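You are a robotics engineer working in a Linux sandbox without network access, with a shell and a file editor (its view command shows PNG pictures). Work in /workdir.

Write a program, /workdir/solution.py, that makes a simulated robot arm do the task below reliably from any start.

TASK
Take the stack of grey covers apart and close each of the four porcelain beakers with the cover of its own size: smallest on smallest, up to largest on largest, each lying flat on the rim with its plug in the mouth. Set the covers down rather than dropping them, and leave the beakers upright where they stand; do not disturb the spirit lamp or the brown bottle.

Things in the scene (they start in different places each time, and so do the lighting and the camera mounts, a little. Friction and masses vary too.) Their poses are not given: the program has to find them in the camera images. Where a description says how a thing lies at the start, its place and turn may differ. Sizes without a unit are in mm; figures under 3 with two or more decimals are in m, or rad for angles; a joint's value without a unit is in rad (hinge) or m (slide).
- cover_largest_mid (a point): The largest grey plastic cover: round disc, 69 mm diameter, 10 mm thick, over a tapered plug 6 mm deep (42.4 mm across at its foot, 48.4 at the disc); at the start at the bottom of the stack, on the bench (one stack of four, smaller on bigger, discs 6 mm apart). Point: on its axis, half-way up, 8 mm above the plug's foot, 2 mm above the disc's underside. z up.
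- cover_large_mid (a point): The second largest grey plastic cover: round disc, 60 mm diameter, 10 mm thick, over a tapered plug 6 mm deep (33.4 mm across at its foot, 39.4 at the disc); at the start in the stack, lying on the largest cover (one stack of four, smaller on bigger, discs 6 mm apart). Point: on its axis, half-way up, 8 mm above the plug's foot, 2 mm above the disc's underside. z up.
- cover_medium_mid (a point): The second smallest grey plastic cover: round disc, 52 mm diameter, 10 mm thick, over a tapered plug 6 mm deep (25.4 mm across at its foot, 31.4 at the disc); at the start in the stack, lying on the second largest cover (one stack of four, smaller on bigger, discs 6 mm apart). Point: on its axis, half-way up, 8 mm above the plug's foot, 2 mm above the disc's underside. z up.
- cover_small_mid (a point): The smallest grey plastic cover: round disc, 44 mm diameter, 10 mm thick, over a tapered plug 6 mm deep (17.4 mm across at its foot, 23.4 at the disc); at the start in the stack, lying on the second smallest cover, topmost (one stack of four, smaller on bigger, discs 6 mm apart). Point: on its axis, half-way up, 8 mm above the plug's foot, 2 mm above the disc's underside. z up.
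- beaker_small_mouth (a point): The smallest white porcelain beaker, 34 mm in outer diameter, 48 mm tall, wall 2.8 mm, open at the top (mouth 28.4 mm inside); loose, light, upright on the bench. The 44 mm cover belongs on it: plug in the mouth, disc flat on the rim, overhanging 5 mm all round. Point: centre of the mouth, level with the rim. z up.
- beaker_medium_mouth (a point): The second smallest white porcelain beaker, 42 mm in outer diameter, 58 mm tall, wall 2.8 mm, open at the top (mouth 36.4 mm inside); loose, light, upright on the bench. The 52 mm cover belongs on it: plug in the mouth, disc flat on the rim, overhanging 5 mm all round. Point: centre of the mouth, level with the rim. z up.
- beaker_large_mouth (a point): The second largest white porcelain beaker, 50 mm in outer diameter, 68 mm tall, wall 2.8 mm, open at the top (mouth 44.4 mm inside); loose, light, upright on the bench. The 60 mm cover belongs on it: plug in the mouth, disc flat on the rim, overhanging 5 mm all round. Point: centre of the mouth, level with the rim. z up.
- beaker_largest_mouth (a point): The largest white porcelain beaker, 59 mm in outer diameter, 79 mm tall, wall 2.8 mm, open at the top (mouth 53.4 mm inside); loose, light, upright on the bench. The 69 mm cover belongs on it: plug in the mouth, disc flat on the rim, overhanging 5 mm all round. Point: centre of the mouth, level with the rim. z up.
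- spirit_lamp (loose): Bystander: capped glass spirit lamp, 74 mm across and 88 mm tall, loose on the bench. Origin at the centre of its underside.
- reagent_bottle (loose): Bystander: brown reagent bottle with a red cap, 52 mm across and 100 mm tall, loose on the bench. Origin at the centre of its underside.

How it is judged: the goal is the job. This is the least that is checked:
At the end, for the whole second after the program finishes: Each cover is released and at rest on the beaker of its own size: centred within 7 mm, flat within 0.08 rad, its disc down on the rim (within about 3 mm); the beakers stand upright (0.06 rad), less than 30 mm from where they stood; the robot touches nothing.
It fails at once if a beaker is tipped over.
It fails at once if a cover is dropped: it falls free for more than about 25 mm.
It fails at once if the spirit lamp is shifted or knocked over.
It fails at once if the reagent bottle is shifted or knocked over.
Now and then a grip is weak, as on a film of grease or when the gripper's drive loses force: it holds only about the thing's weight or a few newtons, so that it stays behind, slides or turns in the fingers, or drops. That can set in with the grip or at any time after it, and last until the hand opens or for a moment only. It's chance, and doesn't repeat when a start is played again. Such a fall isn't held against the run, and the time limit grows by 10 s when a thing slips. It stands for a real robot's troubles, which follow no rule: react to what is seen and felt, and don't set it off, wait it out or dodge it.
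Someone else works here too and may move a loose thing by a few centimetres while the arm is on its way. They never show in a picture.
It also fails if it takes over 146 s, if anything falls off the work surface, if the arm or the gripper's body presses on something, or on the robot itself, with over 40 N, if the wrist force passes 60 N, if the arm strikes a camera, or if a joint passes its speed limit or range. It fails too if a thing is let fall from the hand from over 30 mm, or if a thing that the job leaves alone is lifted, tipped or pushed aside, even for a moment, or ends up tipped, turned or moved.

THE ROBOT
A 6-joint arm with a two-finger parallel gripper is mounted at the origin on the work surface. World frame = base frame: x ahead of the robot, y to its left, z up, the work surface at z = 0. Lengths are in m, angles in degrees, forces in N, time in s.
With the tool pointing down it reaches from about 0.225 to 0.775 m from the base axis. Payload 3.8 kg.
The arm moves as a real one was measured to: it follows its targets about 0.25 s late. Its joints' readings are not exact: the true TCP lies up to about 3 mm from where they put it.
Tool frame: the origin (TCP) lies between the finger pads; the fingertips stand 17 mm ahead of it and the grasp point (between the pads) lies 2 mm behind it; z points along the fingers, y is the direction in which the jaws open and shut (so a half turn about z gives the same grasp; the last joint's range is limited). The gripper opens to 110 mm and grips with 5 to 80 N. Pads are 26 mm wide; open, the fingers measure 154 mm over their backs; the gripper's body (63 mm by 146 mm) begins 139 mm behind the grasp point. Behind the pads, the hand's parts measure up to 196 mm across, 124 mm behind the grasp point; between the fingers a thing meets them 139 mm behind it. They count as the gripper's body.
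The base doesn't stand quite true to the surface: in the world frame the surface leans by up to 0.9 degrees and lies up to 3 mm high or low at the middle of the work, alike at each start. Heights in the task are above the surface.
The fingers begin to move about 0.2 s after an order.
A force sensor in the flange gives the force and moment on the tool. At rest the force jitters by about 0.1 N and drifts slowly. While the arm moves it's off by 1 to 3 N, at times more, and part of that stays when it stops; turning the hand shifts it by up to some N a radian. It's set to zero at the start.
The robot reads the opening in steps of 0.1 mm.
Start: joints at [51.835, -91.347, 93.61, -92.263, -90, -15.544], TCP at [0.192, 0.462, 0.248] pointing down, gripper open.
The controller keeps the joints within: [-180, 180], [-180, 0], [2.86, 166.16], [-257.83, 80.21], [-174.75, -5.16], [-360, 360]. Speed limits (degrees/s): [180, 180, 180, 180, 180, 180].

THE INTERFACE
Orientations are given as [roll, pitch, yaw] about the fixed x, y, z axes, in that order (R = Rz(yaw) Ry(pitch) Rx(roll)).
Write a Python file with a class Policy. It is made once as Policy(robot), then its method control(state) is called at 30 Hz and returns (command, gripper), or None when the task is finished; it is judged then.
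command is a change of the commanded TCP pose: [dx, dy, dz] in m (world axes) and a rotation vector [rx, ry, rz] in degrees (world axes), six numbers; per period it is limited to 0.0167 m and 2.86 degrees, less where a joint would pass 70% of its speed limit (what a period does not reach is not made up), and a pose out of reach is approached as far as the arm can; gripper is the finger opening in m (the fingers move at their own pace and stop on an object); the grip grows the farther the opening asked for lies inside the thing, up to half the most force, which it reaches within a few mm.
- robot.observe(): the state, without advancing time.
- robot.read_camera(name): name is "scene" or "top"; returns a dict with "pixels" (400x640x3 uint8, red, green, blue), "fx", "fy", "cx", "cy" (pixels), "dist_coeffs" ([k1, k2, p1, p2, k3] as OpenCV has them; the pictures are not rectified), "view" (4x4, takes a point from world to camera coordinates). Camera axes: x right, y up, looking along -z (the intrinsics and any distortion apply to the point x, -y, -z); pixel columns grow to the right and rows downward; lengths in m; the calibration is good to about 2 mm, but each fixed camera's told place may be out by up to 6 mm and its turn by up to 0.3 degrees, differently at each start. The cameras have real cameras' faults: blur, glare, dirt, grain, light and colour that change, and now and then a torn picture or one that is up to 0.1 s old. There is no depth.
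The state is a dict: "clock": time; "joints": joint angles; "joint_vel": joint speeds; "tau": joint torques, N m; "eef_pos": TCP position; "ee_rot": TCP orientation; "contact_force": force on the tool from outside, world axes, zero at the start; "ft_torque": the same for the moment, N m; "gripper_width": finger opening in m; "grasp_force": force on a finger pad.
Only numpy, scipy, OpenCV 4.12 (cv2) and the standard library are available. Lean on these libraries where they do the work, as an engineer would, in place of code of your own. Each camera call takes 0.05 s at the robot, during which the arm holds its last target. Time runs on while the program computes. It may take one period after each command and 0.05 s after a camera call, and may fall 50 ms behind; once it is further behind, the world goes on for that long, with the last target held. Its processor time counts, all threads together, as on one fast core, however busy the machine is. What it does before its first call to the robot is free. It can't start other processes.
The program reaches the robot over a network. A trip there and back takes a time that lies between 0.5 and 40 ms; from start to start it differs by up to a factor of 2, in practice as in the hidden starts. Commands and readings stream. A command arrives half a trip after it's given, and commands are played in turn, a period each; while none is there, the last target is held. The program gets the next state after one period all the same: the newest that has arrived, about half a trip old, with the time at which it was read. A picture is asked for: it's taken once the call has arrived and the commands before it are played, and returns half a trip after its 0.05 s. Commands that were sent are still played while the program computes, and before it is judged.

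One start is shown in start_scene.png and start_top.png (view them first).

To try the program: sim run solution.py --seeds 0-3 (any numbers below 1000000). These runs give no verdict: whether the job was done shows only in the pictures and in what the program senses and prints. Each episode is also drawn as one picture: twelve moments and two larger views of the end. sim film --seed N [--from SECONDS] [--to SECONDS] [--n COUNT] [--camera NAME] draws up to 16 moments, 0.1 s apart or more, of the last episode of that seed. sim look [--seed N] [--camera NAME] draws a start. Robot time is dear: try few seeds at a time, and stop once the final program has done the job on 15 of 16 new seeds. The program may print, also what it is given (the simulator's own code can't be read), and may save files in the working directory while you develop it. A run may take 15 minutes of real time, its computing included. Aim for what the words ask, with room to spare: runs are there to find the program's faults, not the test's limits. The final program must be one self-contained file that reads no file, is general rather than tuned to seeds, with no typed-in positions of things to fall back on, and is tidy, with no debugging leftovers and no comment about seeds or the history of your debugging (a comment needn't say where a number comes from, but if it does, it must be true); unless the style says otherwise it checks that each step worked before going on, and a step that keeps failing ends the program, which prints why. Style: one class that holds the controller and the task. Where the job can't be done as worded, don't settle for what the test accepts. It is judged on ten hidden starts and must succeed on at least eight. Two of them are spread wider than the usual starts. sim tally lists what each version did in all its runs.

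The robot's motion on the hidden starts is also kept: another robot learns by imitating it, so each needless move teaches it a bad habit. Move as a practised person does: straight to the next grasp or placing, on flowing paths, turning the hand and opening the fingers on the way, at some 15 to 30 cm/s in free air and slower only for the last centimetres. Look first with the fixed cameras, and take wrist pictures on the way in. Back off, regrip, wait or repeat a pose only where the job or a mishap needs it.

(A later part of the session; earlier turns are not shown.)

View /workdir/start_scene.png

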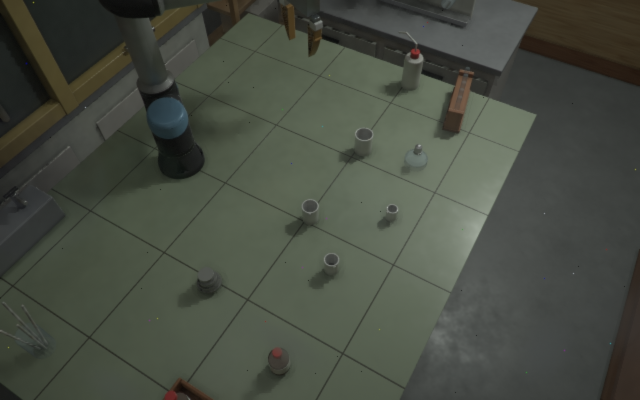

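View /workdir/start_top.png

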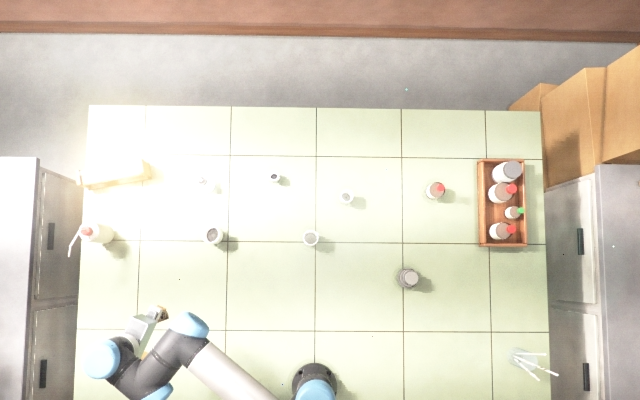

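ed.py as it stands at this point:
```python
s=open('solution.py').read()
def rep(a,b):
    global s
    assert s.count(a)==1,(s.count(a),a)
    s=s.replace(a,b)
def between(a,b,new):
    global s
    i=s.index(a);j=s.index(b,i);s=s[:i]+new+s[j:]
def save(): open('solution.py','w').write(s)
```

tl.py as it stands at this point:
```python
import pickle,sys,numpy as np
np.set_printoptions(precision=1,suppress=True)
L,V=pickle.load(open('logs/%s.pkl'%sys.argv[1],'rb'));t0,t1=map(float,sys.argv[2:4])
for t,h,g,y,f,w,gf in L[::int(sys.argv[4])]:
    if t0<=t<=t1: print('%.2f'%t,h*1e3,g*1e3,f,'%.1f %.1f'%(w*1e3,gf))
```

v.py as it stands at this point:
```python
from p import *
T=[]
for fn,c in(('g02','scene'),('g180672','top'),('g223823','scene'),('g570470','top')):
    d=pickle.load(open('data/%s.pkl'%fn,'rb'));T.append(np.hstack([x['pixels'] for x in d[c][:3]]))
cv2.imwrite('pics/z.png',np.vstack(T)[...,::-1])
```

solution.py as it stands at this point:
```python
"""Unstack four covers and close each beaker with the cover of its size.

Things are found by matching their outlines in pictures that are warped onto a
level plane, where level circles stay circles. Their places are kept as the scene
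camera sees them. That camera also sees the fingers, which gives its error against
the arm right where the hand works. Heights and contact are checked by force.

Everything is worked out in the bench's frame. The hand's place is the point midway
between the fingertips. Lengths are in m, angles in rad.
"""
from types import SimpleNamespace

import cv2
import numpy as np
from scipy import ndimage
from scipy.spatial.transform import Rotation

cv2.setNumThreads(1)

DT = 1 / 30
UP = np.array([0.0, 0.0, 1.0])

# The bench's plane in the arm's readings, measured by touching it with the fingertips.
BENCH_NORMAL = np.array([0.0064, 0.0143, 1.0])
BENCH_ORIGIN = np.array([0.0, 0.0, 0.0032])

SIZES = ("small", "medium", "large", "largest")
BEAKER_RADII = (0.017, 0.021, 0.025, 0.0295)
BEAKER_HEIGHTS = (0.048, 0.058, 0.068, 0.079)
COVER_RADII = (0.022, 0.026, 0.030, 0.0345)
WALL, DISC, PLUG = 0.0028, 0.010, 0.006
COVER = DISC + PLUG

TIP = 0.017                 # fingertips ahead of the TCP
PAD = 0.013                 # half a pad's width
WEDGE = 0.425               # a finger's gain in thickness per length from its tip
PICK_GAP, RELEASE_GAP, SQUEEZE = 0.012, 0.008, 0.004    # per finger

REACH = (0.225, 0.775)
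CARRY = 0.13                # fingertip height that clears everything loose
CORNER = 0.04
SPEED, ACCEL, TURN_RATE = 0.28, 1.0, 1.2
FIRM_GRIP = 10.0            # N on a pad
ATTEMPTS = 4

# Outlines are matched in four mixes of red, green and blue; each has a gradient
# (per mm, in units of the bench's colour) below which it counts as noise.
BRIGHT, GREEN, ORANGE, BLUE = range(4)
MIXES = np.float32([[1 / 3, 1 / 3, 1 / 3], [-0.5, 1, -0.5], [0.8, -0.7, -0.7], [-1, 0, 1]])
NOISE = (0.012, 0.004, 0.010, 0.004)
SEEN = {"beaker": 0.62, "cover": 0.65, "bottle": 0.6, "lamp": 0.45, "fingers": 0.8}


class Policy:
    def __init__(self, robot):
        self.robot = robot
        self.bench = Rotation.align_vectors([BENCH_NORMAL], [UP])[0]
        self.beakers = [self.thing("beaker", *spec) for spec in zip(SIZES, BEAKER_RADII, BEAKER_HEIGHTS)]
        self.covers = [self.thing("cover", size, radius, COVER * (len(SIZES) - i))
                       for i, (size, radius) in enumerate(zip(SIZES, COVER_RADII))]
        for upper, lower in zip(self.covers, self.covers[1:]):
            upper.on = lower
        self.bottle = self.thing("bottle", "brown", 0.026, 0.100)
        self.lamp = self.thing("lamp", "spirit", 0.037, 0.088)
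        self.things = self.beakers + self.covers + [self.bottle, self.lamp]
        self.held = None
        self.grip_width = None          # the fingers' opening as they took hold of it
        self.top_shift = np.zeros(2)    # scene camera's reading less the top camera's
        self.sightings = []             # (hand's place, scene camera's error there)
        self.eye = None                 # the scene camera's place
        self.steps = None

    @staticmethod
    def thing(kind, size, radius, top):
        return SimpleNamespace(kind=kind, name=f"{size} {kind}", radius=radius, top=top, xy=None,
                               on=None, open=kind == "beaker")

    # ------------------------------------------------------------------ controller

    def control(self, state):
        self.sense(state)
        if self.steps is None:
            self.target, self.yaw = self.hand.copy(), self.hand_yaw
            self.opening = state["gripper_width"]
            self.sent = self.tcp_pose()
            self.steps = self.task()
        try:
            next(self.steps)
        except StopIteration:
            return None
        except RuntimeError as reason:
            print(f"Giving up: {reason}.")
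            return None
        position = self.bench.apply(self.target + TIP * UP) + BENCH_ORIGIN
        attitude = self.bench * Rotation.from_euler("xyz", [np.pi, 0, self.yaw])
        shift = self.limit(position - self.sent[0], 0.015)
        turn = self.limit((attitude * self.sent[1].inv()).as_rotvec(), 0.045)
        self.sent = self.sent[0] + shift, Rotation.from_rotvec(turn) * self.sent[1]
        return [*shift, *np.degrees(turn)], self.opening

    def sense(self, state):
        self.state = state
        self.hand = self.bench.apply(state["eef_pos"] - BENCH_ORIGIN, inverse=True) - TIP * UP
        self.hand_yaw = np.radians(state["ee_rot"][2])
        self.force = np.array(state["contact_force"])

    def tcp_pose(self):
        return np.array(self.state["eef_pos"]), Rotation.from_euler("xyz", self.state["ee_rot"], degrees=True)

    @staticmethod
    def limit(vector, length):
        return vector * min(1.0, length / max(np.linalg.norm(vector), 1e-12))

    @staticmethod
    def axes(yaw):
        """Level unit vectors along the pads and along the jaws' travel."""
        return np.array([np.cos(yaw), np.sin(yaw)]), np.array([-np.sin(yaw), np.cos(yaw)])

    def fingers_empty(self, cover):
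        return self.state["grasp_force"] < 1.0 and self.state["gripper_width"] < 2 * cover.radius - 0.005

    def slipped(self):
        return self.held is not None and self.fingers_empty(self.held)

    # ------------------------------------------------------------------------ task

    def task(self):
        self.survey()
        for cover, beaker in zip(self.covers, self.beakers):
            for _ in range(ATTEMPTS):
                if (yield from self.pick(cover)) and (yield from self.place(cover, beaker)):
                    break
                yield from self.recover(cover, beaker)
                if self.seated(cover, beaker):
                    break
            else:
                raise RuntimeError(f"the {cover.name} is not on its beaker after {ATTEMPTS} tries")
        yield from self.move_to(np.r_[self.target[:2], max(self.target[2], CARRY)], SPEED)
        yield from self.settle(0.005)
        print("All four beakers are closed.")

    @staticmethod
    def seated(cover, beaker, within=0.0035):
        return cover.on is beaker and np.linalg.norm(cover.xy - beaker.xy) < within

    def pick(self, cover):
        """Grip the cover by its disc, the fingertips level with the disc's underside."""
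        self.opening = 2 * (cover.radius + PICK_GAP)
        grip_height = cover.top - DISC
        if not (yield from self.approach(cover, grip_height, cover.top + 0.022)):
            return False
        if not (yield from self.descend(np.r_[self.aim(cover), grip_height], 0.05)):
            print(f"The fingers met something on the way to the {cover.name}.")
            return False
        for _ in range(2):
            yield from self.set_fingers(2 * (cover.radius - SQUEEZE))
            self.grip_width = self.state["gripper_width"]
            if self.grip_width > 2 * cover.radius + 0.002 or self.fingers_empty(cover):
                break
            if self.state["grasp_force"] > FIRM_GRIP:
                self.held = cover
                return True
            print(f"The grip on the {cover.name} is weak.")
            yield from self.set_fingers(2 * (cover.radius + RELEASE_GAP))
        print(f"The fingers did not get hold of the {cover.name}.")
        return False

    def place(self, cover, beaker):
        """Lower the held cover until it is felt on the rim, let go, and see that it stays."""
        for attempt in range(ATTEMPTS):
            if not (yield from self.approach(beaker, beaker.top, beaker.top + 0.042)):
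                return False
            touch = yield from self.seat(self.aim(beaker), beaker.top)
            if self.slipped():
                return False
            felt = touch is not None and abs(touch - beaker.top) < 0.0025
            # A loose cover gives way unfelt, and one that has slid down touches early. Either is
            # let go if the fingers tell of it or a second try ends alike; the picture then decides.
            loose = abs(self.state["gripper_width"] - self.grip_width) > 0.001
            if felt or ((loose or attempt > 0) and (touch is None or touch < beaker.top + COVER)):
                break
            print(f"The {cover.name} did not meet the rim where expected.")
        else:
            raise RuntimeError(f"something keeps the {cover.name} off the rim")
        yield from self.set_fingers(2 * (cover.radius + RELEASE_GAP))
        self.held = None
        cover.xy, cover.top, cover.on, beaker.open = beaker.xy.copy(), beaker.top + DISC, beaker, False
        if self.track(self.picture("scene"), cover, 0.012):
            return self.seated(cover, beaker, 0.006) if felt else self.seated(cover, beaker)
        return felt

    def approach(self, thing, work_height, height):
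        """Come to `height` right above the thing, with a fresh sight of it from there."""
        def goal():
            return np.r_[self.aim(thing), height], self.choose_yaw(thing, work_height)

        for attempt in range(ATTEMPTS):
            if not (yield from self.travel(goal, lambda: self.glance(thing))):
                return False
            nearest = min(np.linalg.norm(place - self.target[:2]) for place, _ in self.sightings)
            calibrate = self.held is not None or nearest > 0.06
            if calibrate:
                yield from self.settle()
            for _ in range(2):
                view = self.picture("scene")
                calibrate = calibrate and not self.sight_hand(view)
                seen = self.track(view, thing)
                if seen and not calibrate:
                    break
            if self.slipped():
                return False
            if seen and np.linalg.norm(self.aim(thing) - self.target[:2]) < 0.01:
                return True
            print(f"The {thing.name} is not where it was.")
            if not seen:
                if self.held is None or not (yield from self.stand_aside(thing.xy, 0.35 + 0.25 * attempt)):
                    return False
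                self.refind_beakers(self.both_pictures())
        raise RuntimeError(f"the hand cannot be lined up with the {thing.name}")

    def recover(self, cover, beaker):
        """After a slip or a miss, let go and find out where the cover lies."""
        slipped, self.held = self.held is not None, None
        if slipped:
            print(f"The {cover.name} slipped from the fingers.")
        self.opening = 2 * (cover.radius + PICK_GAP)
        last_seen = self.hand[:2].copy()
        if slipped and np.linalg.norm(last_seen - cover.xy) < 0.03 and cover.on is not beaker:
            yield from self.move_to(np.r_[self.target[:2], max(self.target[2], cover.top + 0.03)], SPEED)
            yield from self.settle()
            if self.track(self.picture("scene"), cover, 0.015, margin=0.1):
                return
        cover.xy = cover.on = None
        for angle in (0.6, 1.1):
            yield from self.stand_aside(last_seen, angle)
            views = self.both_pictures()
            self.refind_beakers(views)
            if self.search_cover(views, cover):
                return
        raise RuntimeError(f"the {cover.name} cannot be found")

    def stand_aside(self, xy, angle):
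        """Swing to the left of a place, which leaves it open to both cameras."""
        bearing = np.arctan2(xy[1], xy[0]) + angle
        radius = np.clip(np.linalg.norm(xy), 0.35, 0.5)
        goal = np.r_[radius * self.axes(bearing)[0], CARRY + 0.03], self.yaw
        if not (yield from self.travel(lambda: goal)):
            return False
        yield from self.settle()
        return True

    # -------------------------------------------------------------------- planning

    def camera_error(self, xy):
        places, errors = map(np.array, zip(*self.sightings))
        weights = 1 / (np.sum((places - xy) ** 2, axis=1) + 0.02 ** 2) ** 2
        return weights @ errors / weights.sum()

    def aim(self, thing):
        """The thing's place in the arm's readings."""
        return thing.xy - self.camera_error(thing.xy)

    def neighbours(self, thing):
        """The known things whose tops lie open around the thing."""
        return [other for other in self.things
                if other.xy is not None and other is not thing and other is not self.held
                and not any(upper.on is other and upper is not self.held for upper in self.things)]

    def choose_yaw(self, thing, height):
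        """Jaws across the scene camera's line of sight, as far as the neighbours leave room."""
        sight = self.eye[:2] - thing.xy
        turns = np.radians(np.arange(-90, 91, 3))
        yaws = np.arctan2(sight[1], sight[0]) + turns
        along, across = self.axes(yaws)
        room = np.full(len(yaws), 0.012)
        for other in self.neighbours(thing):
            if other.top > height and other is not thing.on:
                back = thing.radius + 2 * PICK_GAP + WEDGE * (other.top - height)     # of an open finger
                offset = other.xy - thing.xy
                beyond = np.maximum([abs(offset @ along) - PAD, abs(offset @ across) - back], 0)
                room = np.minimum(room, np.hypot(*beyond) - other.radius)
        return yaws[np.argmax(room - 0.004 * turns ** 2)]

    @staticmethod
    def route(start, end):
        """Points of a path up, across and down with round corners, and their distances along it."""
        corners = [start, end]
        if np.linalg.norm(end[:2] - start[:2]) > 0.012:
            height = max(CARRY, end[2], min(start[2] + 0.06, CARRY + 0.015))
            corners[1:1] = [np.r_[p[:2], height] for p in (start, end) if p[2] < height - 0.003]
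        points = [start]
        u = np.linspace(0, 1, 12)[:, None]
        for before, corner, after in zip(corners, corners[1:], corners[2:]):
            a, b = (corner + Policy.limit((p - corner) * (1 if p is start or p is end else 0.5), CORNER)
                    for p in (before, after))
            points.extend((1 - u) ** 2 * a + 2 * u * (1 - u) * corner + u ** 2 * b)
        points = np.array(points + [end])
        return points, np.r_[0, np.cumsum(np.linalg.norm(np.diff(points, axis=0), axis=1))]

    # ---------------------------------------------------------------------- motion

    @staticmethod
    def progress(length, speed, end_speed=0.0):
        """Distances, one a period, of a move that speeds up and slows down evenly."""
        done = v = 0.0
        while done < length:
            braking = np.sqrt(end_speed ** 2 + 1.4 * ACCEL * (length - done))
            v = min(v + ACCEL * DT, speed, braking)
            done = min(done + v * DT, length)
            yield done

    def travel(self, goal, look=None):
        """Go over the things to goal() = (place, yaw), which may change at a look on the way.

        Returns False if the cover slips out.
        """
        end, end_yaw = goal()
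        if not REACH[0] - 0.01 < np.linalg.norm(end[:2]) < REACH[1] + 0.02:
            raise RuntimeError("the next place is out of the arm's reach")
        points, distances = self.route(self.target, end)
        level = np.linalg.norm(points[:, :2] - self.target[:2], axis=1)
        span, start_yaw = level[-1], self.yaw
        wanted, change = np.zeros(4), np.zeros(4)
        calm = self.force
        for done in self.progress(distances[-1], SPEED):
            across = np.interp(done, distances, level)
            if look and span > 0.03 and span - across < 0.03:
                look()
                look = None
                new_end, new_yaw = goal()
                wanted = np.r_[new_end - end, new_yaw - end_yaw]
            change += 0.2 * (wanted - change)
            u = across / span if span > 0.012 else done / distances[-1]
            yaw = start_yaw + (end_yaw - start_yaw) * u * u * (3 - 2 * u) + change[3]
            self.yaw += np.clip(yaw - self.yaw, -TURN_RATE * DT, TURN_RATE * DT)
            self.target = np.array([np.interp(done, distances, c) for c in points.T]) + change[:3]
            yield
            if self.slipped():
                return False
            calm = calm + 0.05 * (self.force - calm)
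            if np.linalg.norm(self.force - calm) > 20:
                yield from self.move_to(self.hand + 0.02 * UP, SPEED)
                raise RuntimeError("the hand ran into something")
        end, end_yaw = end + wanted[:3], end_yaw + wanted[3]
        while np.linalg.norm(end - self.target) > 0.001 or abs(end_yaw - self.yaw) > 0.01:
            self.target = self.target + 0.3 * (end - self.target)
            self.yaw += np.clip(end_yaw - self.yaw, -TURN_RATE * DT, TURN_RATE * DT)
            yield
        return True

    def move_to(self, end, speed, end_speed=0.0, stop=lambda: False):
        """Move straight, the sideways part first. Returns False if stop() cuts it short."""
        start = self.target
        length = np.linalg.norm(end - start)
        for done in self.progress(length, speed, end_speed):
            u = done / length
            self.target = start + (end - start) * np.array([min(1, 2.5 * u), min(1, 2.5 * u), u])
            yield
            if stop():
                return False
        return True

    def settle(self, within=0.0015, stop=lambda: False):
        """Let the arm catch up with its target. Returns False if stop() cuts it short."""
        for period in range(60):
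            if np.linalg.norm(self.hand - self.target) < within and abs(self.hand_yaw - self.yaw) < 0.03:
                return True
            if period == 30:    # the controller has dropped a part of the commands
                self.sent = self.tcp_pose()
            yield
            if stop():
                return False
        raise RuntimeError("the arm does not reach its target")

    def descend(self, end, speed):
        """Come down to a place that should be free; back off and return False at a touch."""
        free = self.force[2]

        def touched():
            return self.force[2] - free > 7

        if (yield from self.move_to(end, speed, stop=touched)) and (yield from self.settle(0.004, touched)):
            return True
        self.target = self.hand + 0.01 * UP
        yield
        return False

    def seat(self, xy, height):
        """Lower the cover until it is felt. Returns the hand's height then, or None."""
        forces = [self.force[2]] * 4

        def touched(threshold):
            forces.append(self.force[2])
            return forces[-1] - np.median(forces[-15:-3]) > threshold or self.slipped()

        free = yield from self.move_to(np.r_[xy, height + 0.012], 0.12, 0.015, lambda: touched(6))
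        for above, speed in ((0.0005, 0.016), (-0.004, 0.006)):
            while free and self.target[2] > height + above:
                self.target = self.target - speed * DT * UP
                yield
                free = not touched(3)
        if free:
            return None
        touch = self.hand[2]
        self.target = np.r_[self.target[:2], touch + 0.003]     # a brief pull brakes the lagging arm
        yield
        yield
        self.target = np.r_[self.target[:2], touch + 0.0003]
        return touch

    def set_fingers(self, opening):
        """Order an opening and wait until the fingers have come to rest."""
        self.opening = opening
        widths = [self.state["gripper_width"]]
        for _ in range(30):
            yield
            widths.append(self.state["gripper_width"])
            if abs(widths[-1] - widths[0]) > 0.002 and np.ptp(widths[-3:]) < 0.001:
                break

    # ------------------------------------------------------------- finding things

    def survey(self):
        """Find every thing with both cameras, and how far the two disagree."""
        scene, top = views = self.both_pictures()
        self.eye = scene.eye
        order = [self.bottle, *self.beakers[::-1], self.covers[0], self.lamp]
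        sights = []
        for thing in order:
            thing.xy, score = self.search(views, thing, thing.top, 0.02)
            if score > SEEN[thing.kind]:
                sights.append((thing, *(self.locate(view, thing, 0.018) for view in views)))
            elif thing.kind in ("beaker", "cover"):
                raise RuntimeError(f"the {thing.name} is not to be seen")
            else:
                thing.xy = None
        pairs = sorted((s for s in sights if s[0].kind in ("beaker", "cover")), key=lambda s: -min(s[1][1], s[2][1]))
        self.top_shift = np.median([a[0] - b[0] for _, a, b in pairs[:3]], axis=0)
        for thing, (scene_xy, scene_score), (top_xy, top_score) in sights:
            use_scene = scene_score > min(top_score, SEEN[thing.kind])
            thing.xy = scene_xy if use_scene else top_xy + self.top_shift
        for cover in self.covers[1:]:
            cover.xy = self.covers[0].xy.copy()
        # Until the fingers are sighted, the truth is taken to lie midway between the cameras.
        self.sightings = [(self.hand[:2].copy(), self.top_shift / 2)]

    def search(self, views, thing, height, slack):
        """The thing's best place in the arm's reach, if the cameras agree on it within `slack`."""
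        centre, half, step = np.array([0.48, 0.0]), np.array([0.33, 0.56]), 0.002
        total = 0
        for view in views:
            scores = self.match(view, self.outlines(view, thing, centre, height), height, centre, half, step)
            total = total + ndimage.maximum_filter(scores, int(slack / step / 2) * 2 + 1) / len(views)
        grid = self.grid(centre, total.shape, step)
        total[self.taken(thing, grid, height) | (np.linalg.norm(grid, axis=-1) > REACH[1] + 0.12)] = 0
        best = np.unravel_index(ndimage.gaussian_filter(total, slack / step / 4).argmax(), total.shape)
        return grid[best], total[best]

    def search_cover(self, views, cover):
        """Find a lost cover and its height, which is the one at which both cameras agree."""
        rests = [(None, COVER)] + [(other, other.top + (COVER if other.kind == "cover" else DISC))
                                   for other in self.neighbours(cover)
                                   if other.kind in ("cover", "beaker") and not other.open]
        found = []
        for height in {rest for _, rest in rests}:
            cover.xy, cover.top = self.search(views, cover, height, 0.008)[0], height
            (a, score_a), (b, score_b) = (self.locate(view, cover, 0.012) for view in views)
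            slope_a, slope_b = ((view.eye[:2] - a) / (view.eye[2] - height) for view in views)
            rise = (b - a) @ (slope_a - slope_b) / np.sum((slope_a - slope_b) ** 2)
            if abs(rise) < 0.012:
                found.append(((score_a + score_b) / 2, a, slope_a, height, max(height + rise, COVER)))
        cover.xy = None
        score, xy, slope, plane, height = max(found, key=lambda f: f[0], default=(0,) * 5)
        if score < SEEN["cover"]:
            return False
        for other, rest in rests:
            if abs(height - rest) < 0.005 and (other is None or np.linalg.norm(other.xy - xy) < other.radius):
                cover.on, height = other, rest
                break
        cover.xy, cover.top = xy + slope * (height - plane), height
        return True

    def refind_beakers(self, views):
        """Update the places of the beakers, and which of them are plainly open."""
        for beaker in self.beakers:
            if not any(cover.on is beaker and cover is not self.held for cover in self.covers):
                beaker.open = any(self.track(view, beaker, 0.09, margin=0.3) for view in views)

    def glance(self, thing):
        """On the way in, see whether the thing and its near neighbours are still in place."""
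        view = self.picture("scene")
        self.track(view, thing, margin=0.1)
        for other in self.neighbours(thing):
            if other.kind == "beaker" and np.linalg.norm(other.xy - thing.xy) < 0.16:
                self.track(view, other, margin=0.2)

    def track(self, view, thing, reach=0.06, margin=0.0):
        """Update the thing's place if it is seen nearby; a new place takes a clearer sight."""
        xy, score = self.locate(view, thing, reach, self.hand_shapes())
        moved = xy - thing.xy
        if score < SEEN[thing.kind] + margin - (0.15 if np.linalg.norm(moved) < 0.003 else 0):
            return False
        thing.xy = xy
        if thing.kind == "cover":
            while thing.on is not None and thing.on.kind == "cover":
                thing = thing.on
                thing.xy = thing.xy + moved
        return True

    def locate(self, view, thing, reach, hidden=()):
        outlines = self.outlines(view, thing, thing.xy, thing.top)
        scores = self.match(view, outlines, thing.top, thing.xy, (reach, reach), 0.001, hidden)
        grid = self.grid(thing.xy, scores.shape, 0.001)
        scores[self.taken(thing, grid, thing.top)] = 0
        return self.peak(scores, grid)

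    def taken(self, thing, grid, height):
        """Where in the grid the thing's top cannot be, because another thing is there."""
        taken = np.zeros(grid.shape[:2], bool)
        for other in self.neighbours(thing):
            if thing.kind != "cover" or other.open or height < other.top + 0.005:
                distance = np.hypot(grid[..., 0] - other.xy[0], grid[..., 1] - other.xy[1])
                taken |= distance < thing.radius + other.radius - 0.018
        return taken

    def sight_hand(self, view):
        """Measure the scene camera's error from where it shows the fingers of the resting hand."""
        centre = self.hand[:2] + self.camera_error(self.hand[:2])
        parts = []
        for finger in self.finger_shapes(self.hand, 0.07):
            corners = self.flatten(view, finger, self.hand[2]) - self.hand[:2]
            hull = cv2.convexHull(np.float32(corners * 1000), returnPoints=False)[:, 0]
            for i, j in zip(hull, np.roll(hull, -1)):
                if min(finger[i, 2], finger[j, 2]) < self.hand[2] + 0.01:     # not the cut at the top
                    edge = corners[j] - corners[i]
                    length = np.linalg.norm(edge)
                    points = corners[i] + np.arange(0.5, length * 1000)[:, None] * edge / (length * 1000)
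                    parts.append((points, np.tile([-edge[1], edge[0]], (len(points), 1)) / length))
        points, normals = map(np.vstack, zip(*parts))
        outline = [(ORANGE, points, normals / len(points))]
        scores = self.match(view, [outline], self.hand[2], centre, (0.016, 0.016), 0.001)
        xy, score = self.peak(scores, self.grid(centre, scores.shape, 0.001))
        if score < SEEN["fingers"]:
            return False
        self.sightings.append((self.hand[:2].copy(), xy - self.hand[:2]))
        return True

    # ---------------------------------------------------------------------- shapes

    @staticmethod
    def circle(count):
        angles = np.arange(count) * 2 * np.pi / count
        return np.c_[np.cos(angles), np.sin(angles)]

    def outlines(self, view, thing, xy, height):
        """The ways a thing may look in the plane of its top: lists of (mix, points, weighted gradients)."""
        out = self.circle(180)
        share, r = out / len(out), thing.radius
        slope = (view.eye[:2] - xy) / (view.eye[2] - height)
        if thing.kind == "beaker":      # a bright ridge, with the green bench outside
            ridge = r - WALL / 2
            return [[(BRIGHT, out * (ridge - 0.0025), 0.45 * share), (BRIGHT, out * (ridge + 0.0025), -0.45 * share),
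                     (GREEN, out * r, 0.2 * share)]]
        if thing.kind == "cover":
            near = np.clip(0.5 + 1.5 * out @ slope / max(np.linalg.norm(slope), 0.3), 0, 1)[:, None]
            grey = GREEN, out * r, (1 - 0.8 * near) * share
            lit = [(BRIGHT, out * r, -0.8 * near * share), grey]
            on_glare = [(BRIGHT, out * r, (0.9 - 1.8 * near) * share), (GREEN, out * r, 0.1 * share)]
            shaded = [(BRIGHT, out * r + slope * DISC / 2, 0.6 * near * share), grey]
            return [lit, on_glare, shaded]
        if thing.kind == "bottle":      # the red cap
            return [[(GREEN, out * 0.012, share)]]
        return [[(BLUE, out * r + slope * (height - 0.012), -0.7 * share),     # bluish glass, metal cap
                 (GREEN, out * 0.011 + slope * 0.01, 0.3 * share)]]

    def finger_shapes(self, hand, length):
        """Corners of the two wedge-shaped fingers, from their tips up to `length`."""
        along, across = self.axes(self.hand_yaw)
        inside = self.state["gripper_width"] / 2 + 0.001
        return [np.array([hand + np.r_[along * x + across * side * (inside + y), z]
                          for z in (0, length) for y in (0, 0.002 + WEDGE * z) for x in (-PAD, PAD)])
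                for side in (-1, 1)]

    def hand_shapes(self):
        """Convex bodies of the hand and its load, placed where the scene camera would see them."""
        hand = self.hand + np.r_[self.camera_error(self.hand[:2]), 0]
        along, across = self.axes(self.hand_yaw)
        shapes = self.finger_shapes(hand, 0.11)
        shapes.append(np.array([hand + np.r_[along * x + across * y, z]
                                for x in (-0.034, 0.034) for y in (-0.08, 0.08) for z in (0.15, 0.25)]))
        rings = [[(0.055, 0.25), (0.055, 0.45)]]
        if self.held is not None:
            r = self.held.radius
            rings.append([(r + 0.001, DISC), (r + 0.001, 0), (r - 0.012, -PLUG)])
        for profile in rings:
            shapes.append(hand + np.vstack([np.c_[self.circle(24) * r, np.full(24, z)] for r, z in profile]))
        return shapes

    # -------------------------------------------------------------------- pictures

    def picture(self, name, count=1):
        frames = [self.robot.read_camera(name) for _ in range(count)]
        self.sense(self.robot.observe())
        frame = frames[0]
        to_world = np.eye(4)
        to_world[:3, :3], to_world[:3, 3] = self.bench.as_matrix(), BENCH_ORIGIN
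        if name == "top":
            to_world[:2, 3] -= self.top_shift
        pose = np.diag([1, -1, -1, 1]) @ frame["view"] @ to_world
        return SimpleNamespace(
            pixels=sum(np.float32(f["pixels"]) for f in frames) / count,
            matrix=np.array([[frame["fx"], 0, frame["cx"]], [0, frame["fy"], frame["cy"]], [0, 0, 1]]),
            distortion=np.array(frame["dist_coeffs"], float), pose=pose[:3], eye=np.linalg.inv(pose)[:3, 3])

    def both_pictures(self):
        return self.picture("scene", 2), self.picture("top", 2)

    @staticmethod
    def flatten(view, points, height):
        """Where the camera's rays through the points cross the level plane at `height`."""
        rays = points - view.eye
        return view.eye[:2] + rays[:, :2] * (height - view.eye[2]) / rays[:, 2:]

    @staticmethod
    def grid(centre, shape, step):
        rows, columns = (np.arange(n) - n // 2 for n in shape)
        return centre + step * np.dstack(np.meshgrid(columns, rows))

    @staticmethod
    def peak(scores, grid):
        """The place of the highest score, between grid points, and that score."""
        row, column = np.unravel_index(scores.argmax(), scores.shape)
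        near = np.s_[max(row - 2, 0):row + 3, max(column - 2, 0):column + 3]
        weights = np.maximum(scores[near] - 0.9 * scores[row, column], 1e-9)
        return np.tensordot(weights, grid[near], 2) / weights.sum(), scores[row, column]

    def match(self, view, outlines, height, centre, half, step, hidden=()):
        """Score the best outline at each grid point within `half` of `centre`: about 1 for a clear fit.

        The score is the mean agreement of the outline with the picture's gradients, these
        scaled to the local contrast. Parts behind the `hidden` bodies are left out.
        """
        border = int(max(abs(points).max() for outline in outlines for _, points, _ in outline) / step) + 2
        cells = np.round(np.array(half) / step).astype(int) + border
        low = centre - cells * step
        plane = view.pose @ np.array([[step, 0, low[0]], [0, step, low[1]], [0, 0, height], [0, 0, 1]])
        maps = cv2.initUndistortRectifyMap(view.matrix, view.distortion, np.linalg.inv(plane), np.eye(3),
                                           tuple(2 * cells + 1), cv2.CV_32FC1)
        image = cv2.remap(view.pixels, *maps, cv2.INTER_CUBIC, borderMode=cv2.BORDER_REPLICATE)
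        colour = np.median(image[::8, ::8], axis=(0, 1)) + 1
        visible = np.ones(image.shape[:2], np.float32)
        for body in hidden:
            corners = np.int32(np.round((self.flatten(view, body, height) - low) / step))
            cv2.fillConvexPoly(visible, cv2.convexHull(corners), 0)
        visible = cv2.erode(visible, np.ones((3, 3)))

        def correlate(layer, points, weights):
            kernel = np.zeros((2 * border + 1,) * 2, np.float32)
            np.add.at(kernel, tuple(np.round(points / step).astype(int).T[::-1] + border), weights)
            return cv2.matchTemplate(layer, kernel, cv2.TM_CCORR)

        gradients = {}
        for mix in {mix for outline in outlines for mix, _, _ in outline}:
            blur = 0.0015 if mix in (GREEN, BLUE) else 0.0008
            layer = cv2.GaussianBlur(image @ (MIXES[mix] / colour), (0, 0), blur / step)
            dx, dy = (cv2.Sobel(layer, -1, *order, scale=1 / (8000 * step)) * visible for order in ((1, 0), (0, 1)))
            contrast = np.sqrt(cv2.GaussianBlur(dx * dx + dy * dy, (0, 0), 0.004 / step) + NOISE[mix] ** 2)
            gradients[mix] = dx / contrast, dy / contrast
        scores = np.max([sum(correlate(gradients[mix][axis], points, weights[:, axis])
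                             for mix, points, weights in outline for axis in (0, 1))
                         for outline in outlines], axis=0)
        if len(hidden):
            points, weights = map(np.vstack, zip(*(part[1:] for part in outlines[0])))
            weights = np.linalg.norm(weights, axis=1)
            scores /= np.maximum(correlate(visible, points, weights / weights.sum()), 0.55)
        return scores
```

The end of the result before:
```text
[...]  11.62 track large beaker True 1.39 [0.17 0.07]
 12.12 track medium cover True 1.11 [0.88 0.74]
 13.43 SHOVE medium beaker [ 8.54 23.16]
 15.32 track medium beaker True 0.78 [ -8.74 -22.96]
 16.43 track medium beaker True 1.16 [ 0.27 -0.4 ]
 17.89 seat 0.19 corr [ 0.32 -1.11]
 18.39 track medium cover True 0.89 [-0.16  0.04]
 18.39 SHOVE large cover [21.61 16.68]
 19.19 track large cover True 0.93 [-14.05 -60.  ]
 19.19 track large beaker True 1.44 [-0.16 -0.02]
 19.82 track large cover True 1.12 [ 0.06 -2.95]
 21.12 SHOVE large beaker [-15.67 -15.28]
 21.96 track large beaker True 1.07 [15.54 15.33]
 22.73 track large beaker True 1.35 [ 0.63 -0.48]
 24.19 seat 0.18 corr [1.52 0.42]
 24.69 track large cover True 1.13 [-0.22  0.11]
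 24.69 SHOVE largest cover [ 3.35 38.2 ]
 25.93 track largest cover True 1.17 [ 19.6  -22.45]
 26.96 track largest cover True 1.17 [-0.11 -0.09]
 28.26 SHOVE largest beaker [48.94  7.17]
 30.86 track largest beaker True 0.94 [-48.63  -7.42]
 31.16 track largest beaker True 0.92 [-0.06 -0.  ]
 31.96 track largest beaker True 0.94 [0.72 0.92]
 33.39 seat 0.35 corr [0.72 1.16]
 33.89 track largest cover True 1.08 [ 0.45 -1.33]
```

```bash
cd /workdir; cat > pl.py <<'E'
import pickle,sys,cv2,numpy as np
L,V=pickle.load(open('logs/%s.pkl'%sys.argv[1],'rb'))
t=np.array([l[0] for l in L]);h=np.array([l[1] for l in L]);k=np.r_[True,np.diff(t)>0];t=t[k];h=h[k];w=np.array([l[5] for l in L])[k]
v=np.linalg.norm(np.diff(h,axis=0),axis=1)/np.diff(t);im=np.full((420,1700,3),255,'uint8')
for y,c in((np.r_[0,v]*1000,(255,0,0)),(h[:,2]*1500,(0,0,255)),(w*1000,(0,150,0))):cv2.polylines(im,[np.c_[t*48,400-y].astype('i')],0,c,1,cv2.LINE_AA)
cv2.imwrite('pics/z.png',im)
E
python3 pl.py 558_52; sim tally; sed -n 45,330p solution.py
```

View /workdir/pics/z.png

```text
version 1, grab.py: 8 runs, on seeds 0-7; peak wrist force 0 N, highest fall 0 mm, largest shift of a thing to be left alone 0 mm
version 2, grab.py: 20 runs, on seeds 8-27; peak wrist force 0 N, highest fall 0 mm, largest shift of a thing to be left alone 0 mm
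version 3, ex.py: 1 runs, on seeds 4; peak wrist force 8 N, highest fall 2 mm, largest shift of a thing to be left alone 0 mm
version 4, ex2.py: 1 runs, on seeds 5; peak wrist force 6 N, highest fall 0 mm, largest shift of a thing to be left alone 0 mm
version 5, dev.py: 3 runs, on seeds 0-2; peak wrist force 20 N, highest fall 0 mm, largest shift of a thing to be left alone 0 mm
version 6, dev.py: 4 runs, on seeds 0-1,3-4; peak wrist force 12 N, highest fall 1 mm, largest shift of a thing to be left alone 0 mm
version 7, dev2.py: 1 runs, on seeds 5; peak wrist force 12 N, highest fall 105 mm, largest shift of a thing to be left alone 0 mm
version 8, dev2.py: 2 runs, on seeds 6-7; peak wrist force 13 N, highest fall 0 mm, largest shift of a thing to be left alone 0 mm
The program as it stands hasn't run.

# Outlines are matched in four mixes of red, green and blue; each has a gradient
# (per mm, in units of the bench's colour) below which it counts as noise.
BRIGHT, GREEN, ORANGE, BLUE = range(4)
MIXES = np.float32([[1 / 3, 1 / 3, 1 / 3], [-0.5, 1, -0.5], [0.8, -0.7, -0.7], [-1, 0, 1]])
NOISE = (0.012, 0.004, 0.010, 0.004)
SEEN = {"beaker": 0.62, "cover": 0.65, "bottle": 0.6, "lamp": 0.45, "fingers": 0.8}


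class Policy:
    def __init__(self, robot):
        self.robot = robot
        self.bench = Rotation.align_vectors([BENCH_NORMAL], [UP])[0]
        self.beakers = [self.thing("beaker", *spec) for spec in zip(SIZES, BEAKER_RADII, BEAKER_HEIGHTS)]
        self.covers = [self.thing("cover", size, radius, COVER * (len(SIZES) - i))
                       for i, (size, radius) in enumerate(zip(SIZES, COVER_RADII))]
        for upper, lower in zip(self.covers, self.covers[1:]):
            upper.on = lower
        self.bottle = self.thing("bottle", "brown", 0.026, 0.100)
        self.lamp = self.thing("lamp", "spirit", 0.037, 0.088)
        self.things = self.beakers + self.covers + [self.bottle, self.lamp]
        self.held = None
        self.grip_width = None          # the fingers' opening as they took hold of it
        self.top_shift = np.zeros(2)    # scene camera's reading less the top camera's
        self.sightings = []             # (hand's place, scene camera's error there)
        self.eye = None                 # the scene camera's place
        self.steps = None

    @staticmethod
    def thing(kind, size, radius, top):
        return SimpleNamespace(kind=kind, name=f"{size} {kind}", radius=radius, top=top, xy=None,
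                               on=None, open=kind == "beaker")

    # ------------------------------------------------------------------ controller

    def control(self, state):
        self.sense(state)
        if self.steps is None:
            self.target, self.yaw = self.hand.copy(), self.hand_yaw
            self.opening = state["gripper_width"]
            self.sent = self.tcp_pose()
            self.steps = self.task()
        try:
            next(self.steps)
        except StopIteration:
            return None
        except RuntimeError as reason:
            print(f"Giving up: {reason}.")
            return None
        position = self.bench.apply(self.target + TIP * UP) + BENCH_ORIGIN
        attitude = self.bench * Rotation.from_euler("xyz", [np.pi, 0, self.yaw])
        shift = self.limit(position - self.sent[0], 0.015)
        turn = self.limit((attitude * self.sent[1].inv()).as_rotvec(), 0.045)
        self.sent = self.sent[0] + shift, Rotation.from_rotvec(turn) * self.sent[1]
        return [*shift, *np.degrees(turn)], self.opening

    def sense(self, state):
        self.state = state
        self.hand = self.bench.apply(state["eef_pos"] - BENCH_ORIGIN, inverse=True) - TIP * UP
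        self.hand_yaw = np.radians(state["ee_rot"][2])
        self.force = np.array(state["contact_force"])

    def tcp_pose(self):
        return np.array(self.state["eef_pos"]), Rotation.from_euler("xyz", self.state["ee_rot"], degrees=True)

    @staticmethod
    def limit(vector, length):
        return vector * min(1.0, length / max(np.linalg.norm(vector), 1e-12))

    @staticmethod
    def axes(yaw):
        """Level unit vectors along the pads and along the jaws' travel."""
        return np.array([np.cos(yaw), np.sin(yaw)]), np.array([-np.sin(yaw), np.cos(yaw)])

    def fingers_empty(self, cover):
        return self.state["grasp_force"] < 1.0 and self.state["gripper_width"] < 2 * cover.radius - 0.005

    def slipped(self):
        return self.held is not None and self.fingers_empty(self.held)

    # ------------------------------------------------------------------------ task

    def task(self):
        self.survey()
        for cover, beaker in zip(self.covers, self.beakers):
            for _ in range(ATTEMPTS):
                if (yield from self.pick(cover)) and (yield from self.place(cover, beaker)):
                    break
                yield from self.recover(cover, beaker)
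                if self.seated(cover, beaker):
                    break
            else:
                raise RuntimeError(f"the {cover.name} is not on its beaker after {ATTEMPTS} tries")
        yield from self.move_to(np.r_[self.target[:2], max(self.target[2], CARRY)], SPEED)
        yield from self.settle(0.005)
        print("All four beakers are closed.")

    @staticmethod
    def seated(cover, beaker, within=0.0035):
        return cover.on is beaker and np.linalg.norm(cover.xy - beaker.xy) < within

    def pick(self, cover):
        """Grip the cover by its disc, the fingertips level with the disc's underside."""
        self.opening = 2 * (cover.radius + PICK_GAP)
        grip_height = cover.top - DISC
        if not (yield from self.approach(cover, grip_height, cover.top + 0.022)):
            return False
        if not (yield from self.descend(np.r_[self.aim(cover), grip_height], 0.05)):
            print(f"The fingers met something on the way to the {cover.name}.")
            return False
        for _ in range(2):
            yield from self.set_fingers(2 * (cover.radius - SQUEEZE))
            self.grip_width = self.state["gripper_width"]
            if self.grip_width > 2 * cover.radius + 0.002 or self.fingers_empty(cover):
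                break
            if self.state["grasp_force"] > FIRM_GRIP:
                self.held = cover
                return True
            print(f"The grip on the {cover.name} is weak.")
            yield from self.set_fingers(2 * (cover.radius + RELEASE_GAP))
        print(f"The fingers did not get hold of the {cover.name}.")
        return False

    def place(self, cover, beaker):
        """Lower the held cover until it is felt on the rim, let go, and see that it stays."""
        for attempt in range(ATTEMPTS):
            if not (yield from self.approach(beaker, beaker.top, beaker.top + 0.042)):
                return False
            touch = yield from self.seat(self.aim(beaker), beaker.top)
            if self.slipped():
                return False
            felt = touch is not None and abs(touch - beaker.top) < 0.0025
            # A loose cover gives way unfelt, and one that has slid down touches early. Either is
            # let go if the fingers tell of it or a second try ends alike; the picture then decides.
            loose = abs(self.state["gripper_width"] - self.grip_width) > 0.001
            if felt or ((loose or attempt > 0) and (touch is None or touch < beaker.top + COVER)):
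                break
            print(f"The {cover.name} did not meet the rim where expected.")
        else:
            raise RuntimeError(f"something keeps the {cover.name} off the rim")
        yield from self.set_fingers(2 * (cover.radius + RELEASE_GAP))
        self.held = None
        cover.xy, cover.top, cover.on, beaker.open = beaker.xy.copy(), beaker.top + DISC, beaker, False
        if self.track(self.picture("scene"), cover, 0.012):
            return self.seated(cover, beaker, 0.006) if felt else self.seated(cover, beaker)
        return felt

    def approach(self, thing, work_height, height):
        """Come to `height` right above the thing, with a fresh sight of it from there."""
        def goal():
            return np.r_[self.aim(thing), height], self.choose_yaw(thing, work_height)

        for attempt in range(ATTEMPTS):
            if not (yield from self.travel(goal, lambda: self.glance(thing))):
                return False
            nearest = min(np.linalg.norm(place - self.target[:2]) for place, _ in self.sightings)
            calibrate = self.held is not None or nearest > 0.06
            if calibrate:
                yield from self.settle()
            for _ in range(2):
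                view = self.picture("scene")
                calibrate = calibrate and not self.sight_hand(view)
                seen = self.track(view, thing)
                if seen and not calibrate:
                    break
            if self.slipped():
                return False
            if seen and np.linalg.norm(self.aim(thing) - self.target[:2]) < 0.01:
                return True
            print(f"The {thing.name} is not where it was.")
            if not seen:
                if self.held is None or not (yield from self.stand_aside(thing.xy, 0.35 + 0.25 * attempt)):
                    return False
                self.refind_beakers(self.both_pictures())
        raise RuntimeError(f"the hand cannot be lined up with the {thing.name}")

    def recover(self, cover, beaker):
        """After a slip or a miss, let go and find out where the cover lies."""
        slipped, self.held = self.held is not None, None
        if slipped:
            print(f"The {cover.name} slipped from the fingers.")
        self.opening = 2 * (cover.radius + PICK_GAP)
        last_seen = self.hand[:2].copy()
        if slipped and np.linalg.norm(last_seen - cover.xy) < 0.03 and cover.on is not beaker:
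            yield from self.move_to(np.r_[self.target[:2], max(self.target[2], cover.top + 0.03)], SPEED)
            yield from self.settle()
            if self.track(self.picture("scene"), cover, 0.015, margin=0.1):
                return
        cover.xy = cover.on = None
        for angle in (0.6, 1.1):
            yield from self.stand_aside(last_seen, angle)
            views = self.both_pictures()
            self.refind_beakers(views)
            if self.search_cover(views, cover):
                return
        raise RuntimeError(f"the {cover.name} cannot be found")

    def stand_aside(self, xy, angle):
        """Swing to the left of a place, which leaves it open to both cameras."""
        bearing = np.arctan2(xy[1], xy[0]) + angle
        radius = np.clip(np.linalg.norm(xy), 0.35, 0.5)
        goal = np.r_[radius * self.axes(bearing)[0], CARRY + 0.03], self.yaw
        if not (yield from self.travel(lambda: goal)):
            return False
        yield from self.settle()
        return True

    # -------------------------------------------------------------------- planning

    def camera_error(self, xy):
        places, errors = map(np.array, zip(*self.sightings))
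        weights = 1 / (np.sum((places - xy) ** 2, axis=1) + 0.02 ** 2) ** 2
        return weights @ errors / weights.sum()

    def aim(self, thing):
        """The thing's place in the arm's readings."""
        return thing.xy - self.camera_error(thing.xy)

    def neighbours(self, thing):
        """The known things whose tops lie open around the thing."""
        return [other for other in self.things
                if other.xy is not None and other is not thing and other is not self.held
                and not any(upper.on is other and upper is not self.held for upper in self.things)]

    def choose_yaw(self, thing, height):
        """Jaws across the scene camera's line of sight, as far as the neighbours leave room."""
        sight = self.eye[:2] - thing.xy
        turns = np.radians(np.arange(-90, 91, 3))
        yaws = np.arctan2(sight[1], sight[0]) + turns
        along, across = self.axes(yaws)
        room = np.full(len(yaws), 0.012)
        for other in self.neighbours(thing):
            if other.top > height and other is not thing.on:
                back = thing.radius + 2 * PICK_GAP + WEDGE * (other.top - height)     # of an open finger
                offset = other.xy - thing.xy
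                beyond = np.maximum([abs(offset @ along) - PAD, abs(offset @ across) - back], 0)
                room = np.minimum(room, np.hypot(*beyond) - other.radius)
        return yaws[np.argmax(room - 0.004 * turns ** 2)]

    @staticmethod
    def route(start, end):
        """Points of a path up, across and down with round corners, and their distances along it."""
        corners = [start, end]
        if np.linalg.norm(end[:2] - start[:2]) > 0.012:
            height = max(CARRY, end[2], min(start[2] + 0.06, CARRY + 0.015))
            corners[1:1] = [np.r_[p[:2], height] for p in (start, end) if p[2] < height - 0.003]
        points = [start]
        u = np.linspace(0, 1, 12)[:, None]
        for before, corner, after in zip(corners, corners[1:], corners[2:]):
            a, b = (corner + Policy.limit((p - corner) * (1 if p is start or p is end else 0.5), CORNER)
                    for p in (before, after))
            points.extend((1 - u) ** 2 * a + 2 * u * (1 - u) * corner + u ** 2 * b)
        points = np.array(points + [end])
        return points, np.r_[0, np.cumsum(np.linalg.norm(np.diff(points, axis=0), axis=1))]

    # ---------------------------------------------------------------------- motion

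    @staticmethod
    def progress(length, speed, end_speed=0.0):
        """Distances, one a period, of a move that speeds up and slows down evenly."""
        done = v = 0.0
        while done < length:
            braking = np.sqrt(end_speed ** 2 + 1.4 * ACCEL * (length - done))
            v = min(v + ACCEL * DT, speed, braking)
            done = min(done + v * DT, length)
            yield done

    def travel(self, goal, look=None):
        """Go over the things to goal() = (place, yaw), which may change at a look on the way.

        Returns False if the cover slips out.
        """
        end, end_yaw = goal()
        if not REACH[0] - 0.01 < np.linalg.norm(end[:2]) < REACH[1] + 0.02:
            raise RuntimeError("the next place is out of the arm's reach")
        points, distances = self.route(self.target, end)
        level = np.linalg.norm(points[:, :2] - self.target[:2], axis=1)
        span, start_yaw = level[-1], self.yaw
        wanted, change = np.zeros(4), np.zeros(4)
        calm = self.force
        for done in self.progress(distances[-1], SPEED):
            across = np.interp(done, distances, level)
            if look and span > 0.03 and span - across < 0.03:
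                look()
                look = None
                new_end, new_yaw = goal()
```

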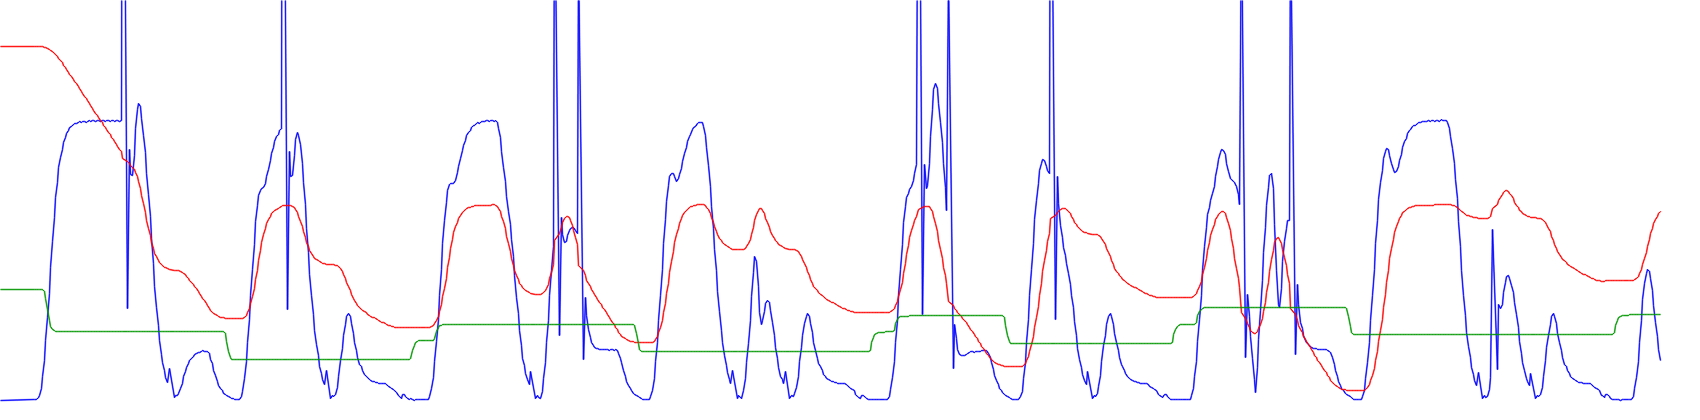

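```bash
cd /workdir; python3 - <<'E'
from ed import *
between('    @staticmethod\n    def route','            height = max(CARRY','''    def route(self, start, end):
        """Points of a path up, across and down with round corners, and their distances along it."""
        span = np.linalg.norm(end[:2] - start[:2])
        low = min(start[2], end[2]) - 0.012
        sidestep = span < 0.08 and all(other.top < low for other in self.neighbours(None)
                                       if np.linalg.norm(other.xy - end[:2]) < other.radius + span + 0.08)
        corners = [start, end]
        if span > 0.012 and not sidestep:
''')
rep('Policy.limit(','self.limit(')
rep('''        self.survey()
        for cover, beaker''','''        for _ in range(ATTEMPTS):
            missing = self.survey()
            if missing is None:
                break
        else:
            raise RuntimeError(f"the {missing.name} is not to be seen")
        for cover, beaker''')
rep('''how far the two disagree."""
''','''how far the two disagree. Returns what is missing."""
        for thing in self.things:
            thing.xy = None
''')
rep('''                raise RuntimeError(f"the {thing.name} is not to be seen")
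            else''','''                return thing
            else''')
rep('''self.top_shift / 2)]
''','''self.top_shift / 2)]
        return None
''')
rep('''                if self.seated(cover, beaker):
                    break
''','''                if self.seated(cover, beaker):
                    print(f"The {cover.name} is seen to lie on its beaker.")
                    break
''')
rep('''        yield from self.set_fingers(2 * (cover.radius + RELEASE_GAP))
        self.held = None
''','''        if not felt:
            print(f"The {cover.name} has shifted in the fingers; its seat is judged by sight only.")
        yield from self.set_fingers(2 * (cover.radius + RELEASE_GAP))
        self.held = None
''')
rep('''        self.steps = None

''','''        self.steps = None               # the task, as a generator that yields once a period
        self.target = self.yaw = self.opening = None    # what the task asks of the hand
        self.sent = None                # the TCP pose that the commands so far add up to
        self.state = self.hand = self.hand_yaw = self.force = None      # the latest readings

''')
rep('''        """The known things whose tops lie open around the thing."""''','''        """The other known things that stand on the bench or top a pile."""''')
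save()
E
sed -i 's/other known things that stand on the bench or top a pile/other known things that have nothing lying on them/' solution.py
awk 'length>125' solution.py; sim run solution.py --seeds 100-105
```

```text
seed 100: ran (32.87 s, 0.47 s of it while the program computed)
  peaks (forces smoothed over 0.04 s; joint_speed as a share of its limit): {'wrist_N': 13.85, 'joint_speed': 0.41}
  printed:
    The medium cover has shifted in the fingers; its seat is judged by sight only.
    All four beakers are closed.
seed 101: ran (37.47 s, 0.46 s of it while the program computed)
  peaks (forces smoothed over 0.04 s; joint_speed as a share of its limit): {'wrist_N': 9.68, 'joint_speed': 0.35}
  printed:
    The largest cover slipped from the fingers.
    All four beakers are closed.
seed 102: ran (33.58 s, 0.47 s of it while the program computed)
  peaks (forces smoothed over 0.04 s; joint_speed as a share of its limit): {'wrist_N': 9.58, 'joint_speed': 0.49}
  printed:
    All four beakers are closed.
seed 103: ran (36.77 s, 0.47 s of it while the program computed)
  peaks (forces smoothed over 0.04 s; joint_speed as a share of its limit): {'wrist_N': 11.31, 'joint_speed': 0.54}
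  printed:
    All four beakers are closed.
seed 104: ran (31.66 s, 0.47 s of it while the program computed)
  peaks (forces smoothed over 0.04 s; joint_speed as a share of its limit): {'wrist_N': 8.58, 'joint_speed': 0.41}
  printed:
    The small cover has shifted in the fingers; its seat is judged by sight only.
    All four beakers are closed.
seed 105: ran (38.89 s, 0.46 s of it while the program computed)
  peaks (forces smoothed over 0.04 s; joint_speed as a share of its limit): {'wrist_N': 9.34, 'joint_speed': 0.33}
  printed:
    The medium cover slipped from the fingers.
    All four beakers are closed.
seed 100 drawn, picture: /workdir/pics/film_46_100.png
seed 101 drawn, picture: /workdir/pics/film_46_101.png
seed 102 drawn, picture: /workdir/pics/film_46_102.png
seed 103 drawn, picture: /workdir/pics/film_46_103.png
seed 104 drawn, picture: /workdir/pics/film_46_104.png
seed 105 drawn, picture: /workdir/pics/film_46_105.png
6 run
```

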